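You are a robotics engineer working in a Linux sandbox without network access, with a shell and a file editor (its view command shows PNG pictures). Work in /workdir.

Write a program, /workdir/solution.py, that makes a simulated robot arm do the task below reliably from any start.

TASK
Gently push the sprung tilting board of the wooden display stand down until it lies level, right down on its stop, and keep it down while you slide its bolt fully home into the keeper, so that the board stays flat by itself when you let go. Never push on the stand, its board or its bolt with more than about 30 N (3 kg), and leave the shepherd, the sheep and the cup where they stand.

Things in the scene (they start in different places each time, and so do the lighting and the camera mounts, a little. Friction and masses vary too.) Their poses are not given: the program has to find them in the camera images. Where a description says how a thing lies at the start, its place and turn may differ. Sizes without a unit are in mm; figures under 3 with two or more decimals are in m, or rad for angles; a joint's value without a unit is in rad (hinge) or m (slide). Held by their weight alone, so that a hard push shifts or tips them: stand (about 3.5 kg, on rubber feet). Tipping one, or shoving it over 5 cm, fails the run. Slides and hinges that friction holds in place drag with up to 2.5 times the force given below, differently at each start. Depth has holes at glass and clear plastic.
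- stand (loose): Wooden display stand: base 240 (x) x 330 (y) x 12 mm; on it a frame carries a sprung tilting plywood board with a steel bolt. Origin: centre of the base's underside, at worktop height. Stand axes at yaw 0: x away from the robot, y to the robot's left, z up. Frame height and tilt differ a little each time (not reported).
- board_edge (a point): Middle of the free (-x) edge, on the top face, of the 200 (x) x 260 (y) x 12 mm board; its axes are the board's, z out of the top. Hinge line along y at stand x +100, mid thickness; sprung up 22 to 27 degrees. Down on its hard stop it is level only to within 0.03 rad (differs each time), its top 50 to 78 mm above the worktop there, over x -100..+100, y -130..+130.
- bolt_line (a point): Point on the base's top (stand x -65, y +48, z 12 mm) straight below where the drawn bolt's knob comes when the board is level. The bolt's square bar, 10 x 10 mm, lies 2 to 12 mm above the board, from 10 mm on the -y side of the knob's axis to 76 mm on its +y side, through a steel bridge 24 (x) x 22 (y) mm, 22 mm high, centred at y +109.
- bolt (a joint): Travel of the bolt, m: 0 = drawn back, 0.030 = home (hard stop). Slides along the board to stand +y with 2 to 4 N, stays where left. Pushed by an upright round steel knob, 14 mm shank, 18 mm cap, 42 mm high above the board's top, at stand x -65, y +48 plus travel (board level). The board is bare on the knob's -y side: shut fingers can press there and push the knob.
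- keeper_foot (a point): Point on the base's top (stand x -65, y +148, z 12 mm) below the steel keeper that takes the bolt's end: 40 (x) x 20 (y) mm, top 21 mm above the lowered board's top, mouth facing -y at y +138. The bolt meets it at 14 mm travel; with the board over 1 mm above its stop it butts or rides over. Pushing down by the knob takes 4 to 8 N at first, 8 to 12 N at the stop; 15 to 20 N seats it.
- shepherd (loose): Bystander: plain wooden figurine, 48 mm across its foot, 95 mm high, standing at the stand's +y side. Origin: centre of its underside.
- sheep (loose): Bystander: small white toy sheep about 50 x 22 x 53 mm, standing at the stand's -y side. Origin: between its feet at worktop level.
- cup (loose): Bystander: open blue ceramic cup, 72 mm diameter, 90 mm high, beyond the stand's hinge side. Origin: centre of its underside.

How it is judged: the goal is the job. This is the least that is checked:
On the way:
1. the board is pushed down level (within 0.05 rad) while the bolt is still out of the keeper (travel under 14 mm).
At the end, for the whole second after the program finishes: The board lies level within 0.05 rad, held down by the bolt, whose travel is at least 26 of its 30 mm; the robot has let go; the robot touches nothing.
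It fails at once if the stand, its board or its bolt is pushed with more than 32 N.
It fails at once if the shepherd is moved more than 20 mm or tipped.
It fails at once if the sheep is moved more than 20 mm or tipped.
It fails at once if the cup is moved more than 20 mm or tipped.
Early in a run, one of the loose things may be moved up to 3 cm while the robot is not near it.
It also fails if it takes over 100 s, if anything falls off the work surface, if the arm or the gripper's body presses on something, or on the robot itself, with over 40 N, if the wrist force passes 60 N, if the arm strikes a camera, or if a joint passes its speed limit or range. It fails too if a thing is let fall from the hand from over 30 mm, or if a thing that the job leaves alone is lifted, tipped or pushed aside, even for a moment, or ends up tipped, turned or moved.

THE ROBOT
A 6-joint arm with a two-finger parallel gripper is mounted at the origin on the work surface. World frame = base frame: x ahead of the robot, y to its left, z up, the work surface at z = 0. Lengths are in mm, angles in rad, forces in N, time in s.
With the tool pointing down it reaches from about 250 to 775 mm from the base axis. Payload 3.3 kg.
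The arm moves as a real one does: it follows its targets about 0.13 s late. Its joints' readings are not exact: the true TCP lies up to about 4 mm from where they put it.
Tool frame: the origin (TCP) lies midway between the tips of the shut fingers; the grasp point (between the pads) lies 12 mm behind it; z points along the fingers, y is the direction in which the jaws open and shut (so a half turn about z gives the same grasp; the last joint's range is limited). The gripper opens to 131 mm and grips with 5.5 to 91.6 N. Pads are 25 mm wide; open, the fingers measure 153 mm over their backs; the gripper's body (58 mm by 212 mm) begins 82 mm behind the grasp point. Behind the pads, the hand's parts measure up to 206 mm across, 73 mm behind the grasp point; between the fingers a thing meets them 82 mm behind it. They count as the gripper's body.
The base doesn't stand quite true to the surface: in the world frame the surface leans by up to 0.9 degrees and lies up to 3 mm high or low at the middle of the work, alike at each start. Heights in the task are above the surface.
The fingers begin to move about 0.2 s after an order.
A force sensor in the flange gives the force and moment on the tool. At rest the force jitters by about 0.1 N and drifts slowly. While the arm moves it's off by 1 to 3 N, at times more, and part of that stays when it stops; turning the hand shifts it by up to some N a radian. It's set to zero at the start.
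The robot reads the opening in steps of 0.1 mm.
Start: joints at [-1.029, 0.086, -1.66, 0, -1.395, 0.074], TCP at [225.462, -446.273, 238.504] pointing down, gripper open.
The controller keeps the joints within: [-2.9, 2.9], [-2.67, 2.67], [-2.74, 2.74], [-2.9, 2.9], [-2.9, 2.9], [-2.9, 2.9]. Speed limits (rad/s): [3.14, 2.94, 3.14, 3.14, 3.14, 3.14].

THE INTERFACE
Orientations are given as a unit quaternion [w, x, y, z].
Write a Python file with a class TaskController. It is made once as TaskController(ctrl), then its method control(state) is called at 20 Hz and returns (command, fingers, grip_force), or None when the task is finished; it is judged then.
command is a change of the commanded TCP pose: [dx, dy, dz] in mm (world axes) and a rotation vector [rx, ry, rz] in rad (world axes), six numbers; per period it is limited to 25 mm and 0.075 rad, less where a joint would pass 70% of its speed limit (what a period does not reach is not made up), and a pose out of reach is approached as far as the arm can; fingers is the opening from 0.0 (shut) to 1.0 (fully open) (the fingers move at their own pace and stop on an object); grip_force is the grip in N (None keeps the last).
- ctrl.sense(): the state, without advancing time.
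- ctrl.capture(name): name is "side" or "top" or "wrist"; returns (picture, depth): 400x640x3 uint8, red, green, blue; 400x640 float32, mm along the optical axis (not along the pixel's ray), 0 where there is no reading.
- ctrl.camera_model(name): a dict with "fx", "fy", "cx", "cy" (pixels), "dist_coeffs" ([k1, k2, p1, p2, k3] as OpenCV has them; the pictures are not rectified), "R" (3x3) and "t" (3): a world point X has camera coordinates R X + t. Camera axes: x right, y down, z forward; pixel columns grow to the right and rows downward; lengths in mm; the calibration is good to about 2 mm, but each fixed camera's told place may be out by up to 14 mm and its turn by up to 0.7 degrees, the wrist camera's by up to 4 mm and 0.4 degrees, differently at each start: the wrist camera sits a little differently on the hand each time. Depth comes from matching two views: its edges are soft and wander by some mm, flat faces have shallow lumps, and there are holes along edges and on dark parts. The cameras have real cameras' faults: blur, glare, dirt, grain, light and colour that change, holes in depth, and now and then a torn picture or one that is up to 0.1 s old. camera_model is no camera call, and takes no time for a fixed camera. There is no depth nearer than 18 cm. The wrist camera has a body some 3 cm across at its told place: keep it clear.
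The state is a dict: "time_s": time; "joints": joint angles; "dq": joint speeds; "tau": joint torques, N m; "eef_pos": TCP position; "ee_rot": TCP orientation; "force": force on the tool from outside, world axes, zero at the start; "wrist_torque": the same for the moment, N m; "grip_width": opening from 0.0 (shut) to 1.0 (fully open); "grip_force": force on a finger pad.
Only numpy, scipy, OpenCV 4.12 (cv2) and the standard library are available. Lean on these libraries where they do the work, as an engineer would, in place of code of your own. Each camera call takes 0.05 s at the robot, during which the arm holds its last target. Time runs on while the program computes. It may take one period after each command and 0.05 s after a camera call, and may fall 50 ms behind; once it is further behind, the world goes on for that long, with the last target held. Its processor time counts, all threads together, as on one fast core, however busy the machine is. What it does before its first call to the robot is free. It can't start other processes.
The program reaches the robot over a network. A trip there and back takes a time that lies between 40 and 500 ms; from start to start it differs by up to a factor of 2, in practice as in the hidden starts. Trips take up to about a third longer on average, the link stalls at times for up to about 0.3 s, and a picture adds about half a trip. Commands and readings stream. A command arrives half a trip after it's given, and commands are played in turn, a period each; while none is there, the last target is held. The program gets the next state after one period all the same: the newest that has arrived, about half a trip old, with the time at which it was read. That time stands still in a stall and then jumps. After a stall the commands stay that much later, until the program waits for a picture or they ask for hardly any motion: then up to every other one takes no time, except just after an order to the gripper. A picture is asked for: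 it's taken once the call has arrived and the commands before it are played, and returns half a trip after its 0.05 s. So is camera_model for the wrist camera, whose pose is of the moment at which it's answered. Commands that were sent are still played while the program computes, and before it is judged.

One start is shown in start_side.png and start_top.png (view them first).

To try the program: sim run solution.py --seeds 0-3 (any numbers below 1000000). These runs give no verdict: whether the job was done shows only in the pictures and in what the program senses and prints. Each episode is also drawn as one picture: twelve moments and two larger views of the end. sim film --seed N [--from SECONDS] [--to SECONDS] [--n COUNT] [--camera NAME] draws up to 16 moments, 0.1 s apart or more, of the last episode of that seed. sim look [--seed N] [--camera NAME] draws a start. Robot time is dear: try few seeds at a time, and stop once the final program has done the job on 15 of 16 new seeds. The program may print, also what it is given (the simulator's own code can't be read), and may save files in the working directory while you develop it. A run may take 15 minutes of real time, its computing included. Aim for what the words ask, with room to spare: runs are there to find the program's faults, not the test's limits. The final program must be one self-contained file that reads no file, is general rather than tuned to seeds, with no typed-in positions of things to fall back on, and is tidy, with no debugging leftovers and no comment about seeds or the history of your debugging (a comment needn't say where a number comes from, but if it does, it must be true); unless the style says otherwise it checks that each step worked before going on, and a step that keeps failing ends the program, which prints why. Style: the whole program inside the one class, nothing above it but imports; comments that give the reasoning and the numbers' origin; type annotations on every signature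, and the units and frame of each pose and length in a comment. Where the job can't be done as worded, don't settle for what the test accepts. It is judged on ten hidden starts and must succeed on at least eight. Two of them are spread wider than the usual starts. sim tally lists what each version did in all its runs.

View /workdir/start_side.png

View /workdir/start_top.png

```bash
cd /workdir; ls -la; sim --help; sim run --help; sim film --help; sim look --help; nproc; python3 -c "import numpy,scipy,cv2;print(numpy.__version__,scipy.__version__,cv2.__version__)"; python3 -c "import matplotlib"
```

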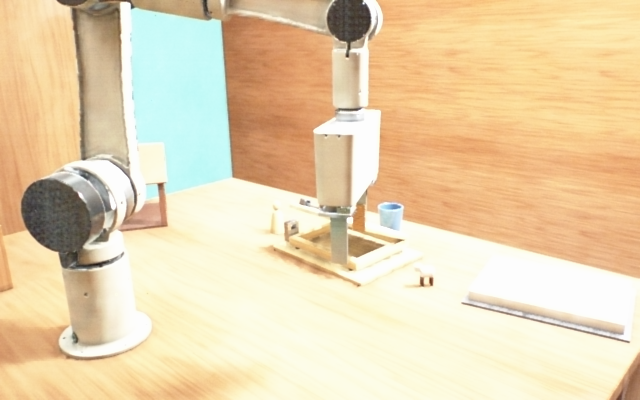

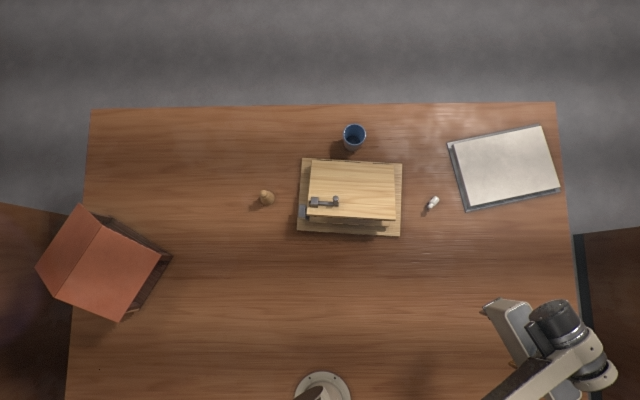

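```text
total 560
drwxr-xr-x  3 agent agent   4096 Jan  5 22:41 .
drwxr-xr-x 23 root  root    4096 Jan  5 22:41 ..
drwxr-xr-x  2 agent agent   4096 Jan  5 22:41 pics
-rw-r--r--  1 agent agent 275234 Jan  1  1970 start_side.png
-rw-r--r--  1 agent agent 282516 Jan  1  1970 start_top.png
usage: sim [-h] {run,look,film,tally} ...

positional arguments:
  {run,look,film,tally}

options:
  -h, --help            show this help message and exit
usage: sim run [-h] [--seeds SEEDS] [--film] program

positional arguments:
  program

options:
  -h, --help     show this help message and exit
  --seeds SEEDS
  --film
usage: sim film [-h] [--seed SEED] [--from START] [--to STOP] [--n N]
                [--camera CAMERA]

options:
  -h, --help       show this help message and exit
  --seed SEED
  --from START
  --to STOP
  --n N
  --camera CAMERA
usage: sim look [-h] [--seed SEED] [--camera CAMERA]

options:
  -h, --help       show this help message and exit
  --seed SEED
  --camera CAMERA
4
2.3.5 1.16.1 4.12.0
Traceback (most recent call last):
  File "<string>", line 1, in <module>
    import matplotlib
ModuleNotFoundError: No module named 'matplotlib'
```

```bash
cd /workdir; sim tally; for s in 1 2; do sim look --seed $s; done; sim look --seed 1 --camera wrist; ls pics
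```

```text
no runs yet
picture: /workdir/pics/look_1.png
picture: /workdir/pics/look_2.png
picture: /workdir/pics/look_3.png
look_1.png
look_2.png
look_3.png
```

View /workdir/pics/look_1.png

View /workdir/pics/look_2.png

View /workdir/pics/look_3.png

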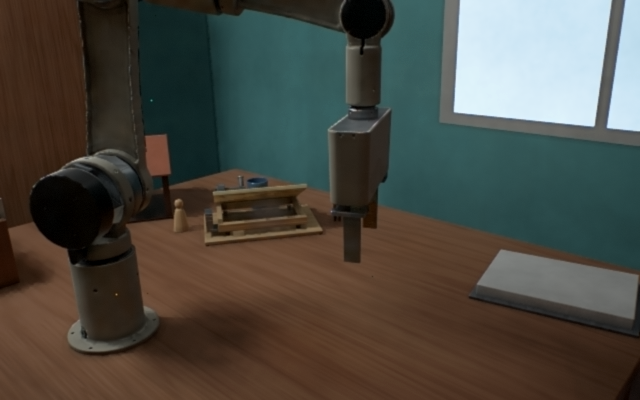

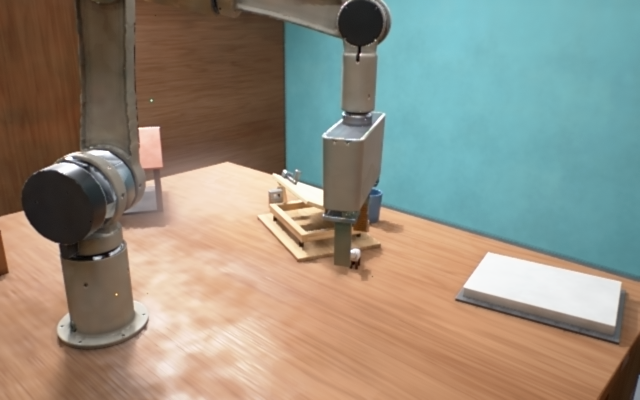

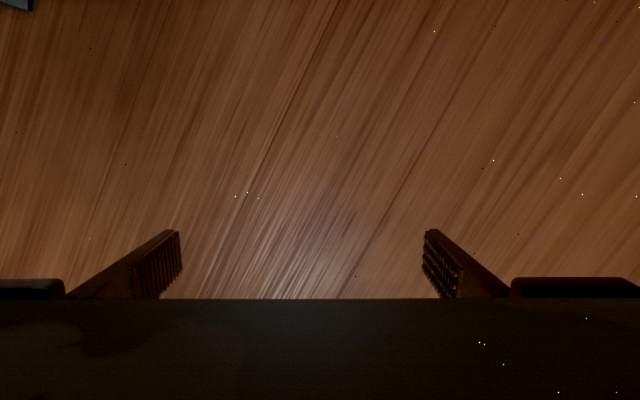

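```bash
cd /workdir; mkdir -p data; cat > probe0.py <<'E'
import numpy as np, pickle, os, time
class TaskController:
    def __init__(s, ctrl): s.c=ctrl
    def control(s, st):
        d={'st':st}
        for n in ('top','side','wrist'):
            d[n]=(s.c.capture(n), s.c.camera_model(n)); print(n, s.c.sense()['time_s'])
        k=int(abs(d['top'][1]['t'][0])*1e4)%100000
        print(k, st, [d[n][1] for n in ('top','wrist')])
        pickle.dump(d,open(f'/workdir/data/p0_{k}.pkl','wb'))
        return None
E
time sim run probe0.py --seeds 0-5; ls data
```

```text
seed 0: ran (2.92 s)
  peaks (forces smoothed over 0.04 s; joint_speed as a share of its limit): {'wrist_N': 0.02, 'joint_speed': 0.0}
  printed:
    top 0.2667
    side 0.7833
    wrist 1.4917
    38542 {'time_s': 0.0, 'joints': array([-1.02901714e+00,  8.64888451e-02, -1.66076124e+00,  1.15986950e-04,
           -1.39519496e+00,  7.39597615e-02]), 'dq': array([ 0.0006387 , -0.00054907, -0.00143237, -0.00092245, -0.00176596,
           -0.00011614]), 'tau': array([ 7.94533914e-02, -2.86608073e+01,  1.90283890e+01, -9.50969700e-01,
           -3.75086998e-02,  1.70114937e-03]), 'eef_pos': array([ 225.37803043, -446.07282161,  238.09028202]), 'ee_rot': array([-2.46583774e-04,  8.51740184e-01, -5.23964192e-01, -3.52278085e-04]), 'force': array([0., 0., 0.]), 'wrist_torque': array([-7.9998681e-05, -1.1256070e-03,  6.8089138e-04]), 'grip_force': 0.0, 'grip_width': 1.0002744320780608} [{'fx': 393.61, 'fy': 393.09, 'cx': 317.26, 'cy': 201.02, 'dist_coeffs': array([-0.04968,  0.05976, -0.0006 ,  0.00123, -0.02101]), 'R': array([[-0.01299039, -0.99988268,  0.00811611],
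           [-0.98301431,  0.01128434, -0.1831817 ],
           [ 0.18306863, -0.01035785, -0.98304557]]), 't': array([  -3.85428552,  626.84617343, 1143.20770043])}, {'fx': 358.9333333333334, 'fy': 359.72222222222223, 'cx': 319.5, 'cy': 199.5, 'dist_coeffs': array([-0.06022,  0.06   ,  0.     ,  0.     ,  0.     ]), 'R': array([[-8.92497434e-01, -4.51052344e-01, -3.37060041e-04],
           [-4.38357832e-01,  8.67202274e-01,  2.36225798e-01],
           [-1.06257901e-01,  2.10978672e-01, -9.71698131e-01]]), 't': array([ -5.99049217, 455.00275926, 544.994867  ])}]
seed 1: ran (3.09 s)
  peaks (forces smoothed over 0.04 s; joint_speed as a share of its limit): {'wrist_N': 0.02, 'joint_speed': 0.0}
  printed:
    top 0.35
    side 0.8083
    wrist 1.65
    55869 {'time_s': 0.0, 'joints': array([-1.02899844e+00,  8.65059810e-02, -1.66078732e+00,  9.73750824e-05,
           -1.39518968e+00,  7.40092188e-02]), 'dq': array([-0.00030686,  0.00011748, -0.0012307 , -0.00041027,  0.00086523,
            0.00107694]), 'tau': array([ 8.03684332e-02, -2.86663405e+01,  1.90304774e+01, -9.50343053e-01,
           -3.28458501e-02,  3.94275171e-03]), 'eef_pos': array([ 225.37577605, -446.06338188,  238.07054939]), 'ee_rot': array([-2.47149710e-04,  8.51732972e-01, -5.23975900e-01, -3.73340823e-04]), 'force': array([0., 0., 0.]), 'wrist_torque': array([0.01304643, 0.00869712, 0.00491604]), 'grip_force': 0.0, 'grip_width': 1.0002744320780608} [{'fx': 393.61, 'fy': 393.09, 'cx': 317.26, 'cy': 201.02, 'dist_coeffs': array([-0.04968,  0.05976, -0.0006 ,  0.00123, -0.02101]), 'R': array([[-1.95364665e-02, -9.99805092e-01, -2.84666453e-03],
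           [-9.81206564e-01,  1.97195700e-02, -1.91950040e-01],
           [ 1.91968763e-01, -9.56859612e-04, -9.81400570e-01]]), 't': array([  25.58693269,  612.57863333, 1157.11023228])}, {'fx': 358.9333333333334, 'fy': 359.72222222222223, 'cx': 319.5, 'cy': 199.5, 'dist_coeffs': array([-0.06022,  0.06   ,  0.     ,  0.     ,  0.     ]), 'R': array([[-8.92497460e-01, -4.51052293e-01, -3.36825918e-04],
           [-4.38357735e-01,  8.67202328e-01,  2.36225779e-01],
           [-1.06258083e-01,  2.10978558e-01, -9.71698136e-01]]), 't': array([ -5.99229291, 455.00120522, 545.00015169])}]
seed 2: ran (3.83 s)
  peaks (forces smoothed over 0.04 s; joint_speed as a share of its limit): {'wrist_N': 0.02, 'joint_speed': 0.0}
  printed:
    top 0.45
    side 1.1
    wrist 2.225
    89000 {'time_s': 0.0, 'joints': array([-1.02897327e+00,  8.65066210e-02, -1.66077529e+00,  1.14243306e-04,
           -1.39521002e+00,  7.40242197e-02]), 'dq': array([-0.00047737, -0.00073623,  0.00080646,  0.00013998,  0.00020269,
           -0.00112156]), 'tau': array([ 7.94685500e-02, -2.86700600e+01,  1.90282241e+01, -9.51053820e-01,
           -3.71258173e-02, -3.02624738e-03]), 'eef_pos': array([ 225.39088857, -446.05294821,  238.07498637]), 'ee_rot': array([-2.56575476e-04,  8.51734860e-01, -5.23972827e-01, -3.73507536e-04]), 'force': array([0., 0., 0.]), 'wrist_torque': array([-0.00020028,  0.00189536,  0.00142928]), 'grip_force': 0.0, 'grip_width': 1.0002744320780608} [{'fx': 393.61, 'fy': 393.09, 'cx': 317.26, 'cy': 201.02, 'dist_coeffs': array([-0.04968,  0.05976, -0.0006 ,  0.00123, -0.02101]), 'R': array([[ 0.01301434, -0.99937792,  0.03277801],
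           [-0.9815682 , -0.01901947, -0.19016341],
           [ 0.19066853, -0.029699  , -0.98120512]]), 't': array([ -18.90006414,  632.07007915, 1168.58040609])}, {'fx': 358.9333333333334, 'fy': 359.72222222222223, 'cx': 319.5, 'cy': 199.5, 'dist_coeffs': array([-0.06022,  0.06   ,  0.     ,  0.     ,  0.     ]), 'R': array([[-8.92497511e-01, -4.51052191e-01, -3.37091220e-04],
           [-4.38357649e-01,  8.67202264e-01,  2.36226174e-01],
           [-1.06258007e-01,  2.10979039e-01, -9.71698040e-01]]), 't': array([ -5.99303062, 454.99400005, 545.00438121])}]
seed 3: ran (3.68 s)
  peaks (forces smoothed over 0.04 s; joint_speed as a share of its limit): {'wrist_N': 0.02, 'joint_speed': 0.0}
  printed:
    top 0.4583
    side 1.075
    wrist 2.1833
    43253 {'time_s': 0.0, 'joints': array([-1.02899141e+00,  8.65032566e-02, -1.66079397e+00,  1.12118404e-04,
           -1.39516451e+00,  7.39993666e-02]), 'dq': array([-7.02557308e-04,  5.59630313e-04,  8.65766725e-05,  4.12166899e-04,
           -8.95955318e-04, -8.00459200e-04]), 'tau': array([ 7.59368607e-02, -2.86763092e+01,  1.90272734e+01, -9.46319811e-01,
           -3.51346195e-02, -5.91824402e-04]), 'eef_pos': array([ 225.38627652, -446.06422634,  238.06807879]), 'ee_rot': array([-2.48715482e-04,  8.51736722e-01, -5.23969812e-01, -3.60572950e-04]), 'force': array([0., 0., 0.]), 'wrist_torque': array([-0.01027073,  0.00160868,  0.00782963]), 'grip_force': 0.0, 'grip_width': 1.0002744320780608} [{'fx': 393.61, 'fy': 393.09, 'cx': 317.26, 'cy': 201.02, 'dist_coeffs': array([-0.04968,  0.05976, -0.0006 ,  0.00123, -0.02101]), 'R': array([[ 0.02344832, -0.9997129 ,  0.00492823],
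           [-0.98727514, -0.02393158, -0.1572103 ],
           [ 0.15728311, -0.0011792 , -0.98755285]]), 't': array([  -4.32531213,  604.1666438 , 1186.55892435])}, {'fx': 358.9333333333334, 'fy': 359.72222222222223, 'cx': 319.5, 'cy': 199.5, 'dist_coeffs': array([-0.06022,  0.06   ,  0.     ,  0.     ,  0.     ]), 'R': array([[-8.92497572e-01, -4.51052071e-01, -3.37000238e-04],
           [-4.38357539e-01,  8.67202384e-01,  2.36225939e-01],
           [-1.06257952e-01,  2.10978804e-01, -9.71698097e-01]]), 't': array([ -5.99105516, 454.99938343, 544.99753976])}]
seed 4: ran (3.2 s)
  peaks (forces smoothed over 0.04 s; joint_speed as a share of its limit): {'wrist_N': 0.02, 'joint_speed': 0.0}
  printed:
    top 0.3333
    side 0.95
    wrist 1.7417
    73417 {'time_s': 0.0, 'joints': array([-1.02899404e+00,  8.65067682e-02, -1.66078057e+00,  1.27111194e-04,
           -1.39518578e+00,  7.39980920e-02]), 'dq': array([-0.0001945 ,  0.00020023, -0.00045199, -0.00096371, -0.00125694,
            0.00020912]), 'tau': array([ 7.87326620e-02, -2.86733340e+01,  1.90272545e+01, -9.49380475e-01,
           -4.08994848e-02, -2.29578137e-03]), 'eef_pos': array([ 225.38852732, -446.06053304,  238.07181419]), 'ee_rot': array([-2.57886492e-04,  8.51735678e-01, -5.23971504e-01, -3.62234730e-04]), 'force': array([0., 0., 0.]), 'wrist_torque': array([ 0.00182195, -0.00340765,  0.01594612]), 'grip_force': 0.0, 'grip_width': 1.0002744320780608} [{'fx': 393.61, 'fy': 393.09, 'cx': 317.26, 'cy': 201.02, 'dist_coeffs': array([-0.04968,  0.05976, -0.0006 ,  0.00123, -0.02101]), 'R': array([[ 0.00651256, -0.99995015, -0.00756906],
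           [-0.98122934, -0.00493138, -0.19278138],
           [ 0.19273444,  0.00868249, -0.98121254]]), 't': array([   7.34175873,  616.56459433, 1156.04502522])}, {'fx': 358.9333333333334, 'fy': 359.72222222222223, 'cx': 319.5, 'cy': 199.5, 'dist_coeffs': array([-0.06022,  0.06   ,  0.     ,  0.     ,  0.     ]), 'R': array([[-8.92497539e-01, -4.51052135e-01, -3.36966647e-04],
           [-4.38357628e-01,  8.67202422e-01,  2.36225632e-01],
           [-1.06257857e-01,  2.10978507e-01, -9.71698172e-01]]), 't': array([ -5.99253995, 455.00341667, 545.00105631])}]
seed 5: ran (3.45 s)
  peaks (forces smoothed over 0.04 s; joint_speed as a share of its limit): {'wrist_N': 0.02, 'joint_speed': 0.0}
  printed:
    top 0.5083
    side 1.0583
    wrist 1.975
    29743 {'time_s': 0.0, 'joints': array([-1.02899000e+00,  8.64869418e-02, -1.66078543e+00,  8.36042036e-05,
           -1.39518223e+00,  7.39745976e-02]), 'dq': array([ 0.00032649,  0.00131952, -0.00072969, -0.00157378, -0.00020441,
           -0.00013764]), 'tau': array([ 7.91500441e-02, -2.86810677e+01,  1.90230281e+01, -9.47435612e-01,
           -4.20320116e-02,  1.97779516e-03]), 'eef_pos': array([ 225.37771707, -446.06760659,  238.08159486]), 'ee_rot': array([-2.34613699e-04,  8.51744891e-01, -5.23956537e-01, -3.63852247e-04]), 'force': array([0., 0., 0.]), 'wrist_torque': array([-0.01534639, -0.0053975 , -0.00130926]), 'grip_force': 0.0, 'grip_width': 1.0002744320780608} [{'fx': 393.61, 'fy': 393.09, 'cx': 317.26, 'cy': 201.02, 'dist_coeffs': array([-0.04968,  0.05976, -0.0006 ,  0.00123, -0.02101]), 'R': array([[-0.02144726, -0.99949354,  0.02350911],
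           [-0.98329741,  0.01683711, -0.1812256 ],
           [ 0.18073799, -0.02700324, -0.98316052]]), 't': array([   2.97436299,  611.87390452, 1151.69863947])}, {'fx': 358.9333333333334, 'fy': 359.72222222222223, 'cx': 319.5, 'cy': 199.5, 'dist_coeffs': array([-0.06022,  0.06   ,  0.     ,  0.     ,  0.     ]), 'R': array([[-8.92497485e-01, -4.51052244e-01, -3.37005037e-04],
           [-4.38357729e-01,  8.67202339e-01,  2.36225749e-01],
           [-1.06257902e-01,  2.10978615e-01, -9.71698143e-01]]), 't': array([ -5.99205942, 454.99485066, 545.00091673])}]
6 run
p0_29743.pkl
p0_38542.pkl
p0_43253.pkl
p0_55869.pkl
p0_73417.pkl
p0_89000.pkl

real	0m11.917s
user	0m0.036s
sys	0m0.012s
```

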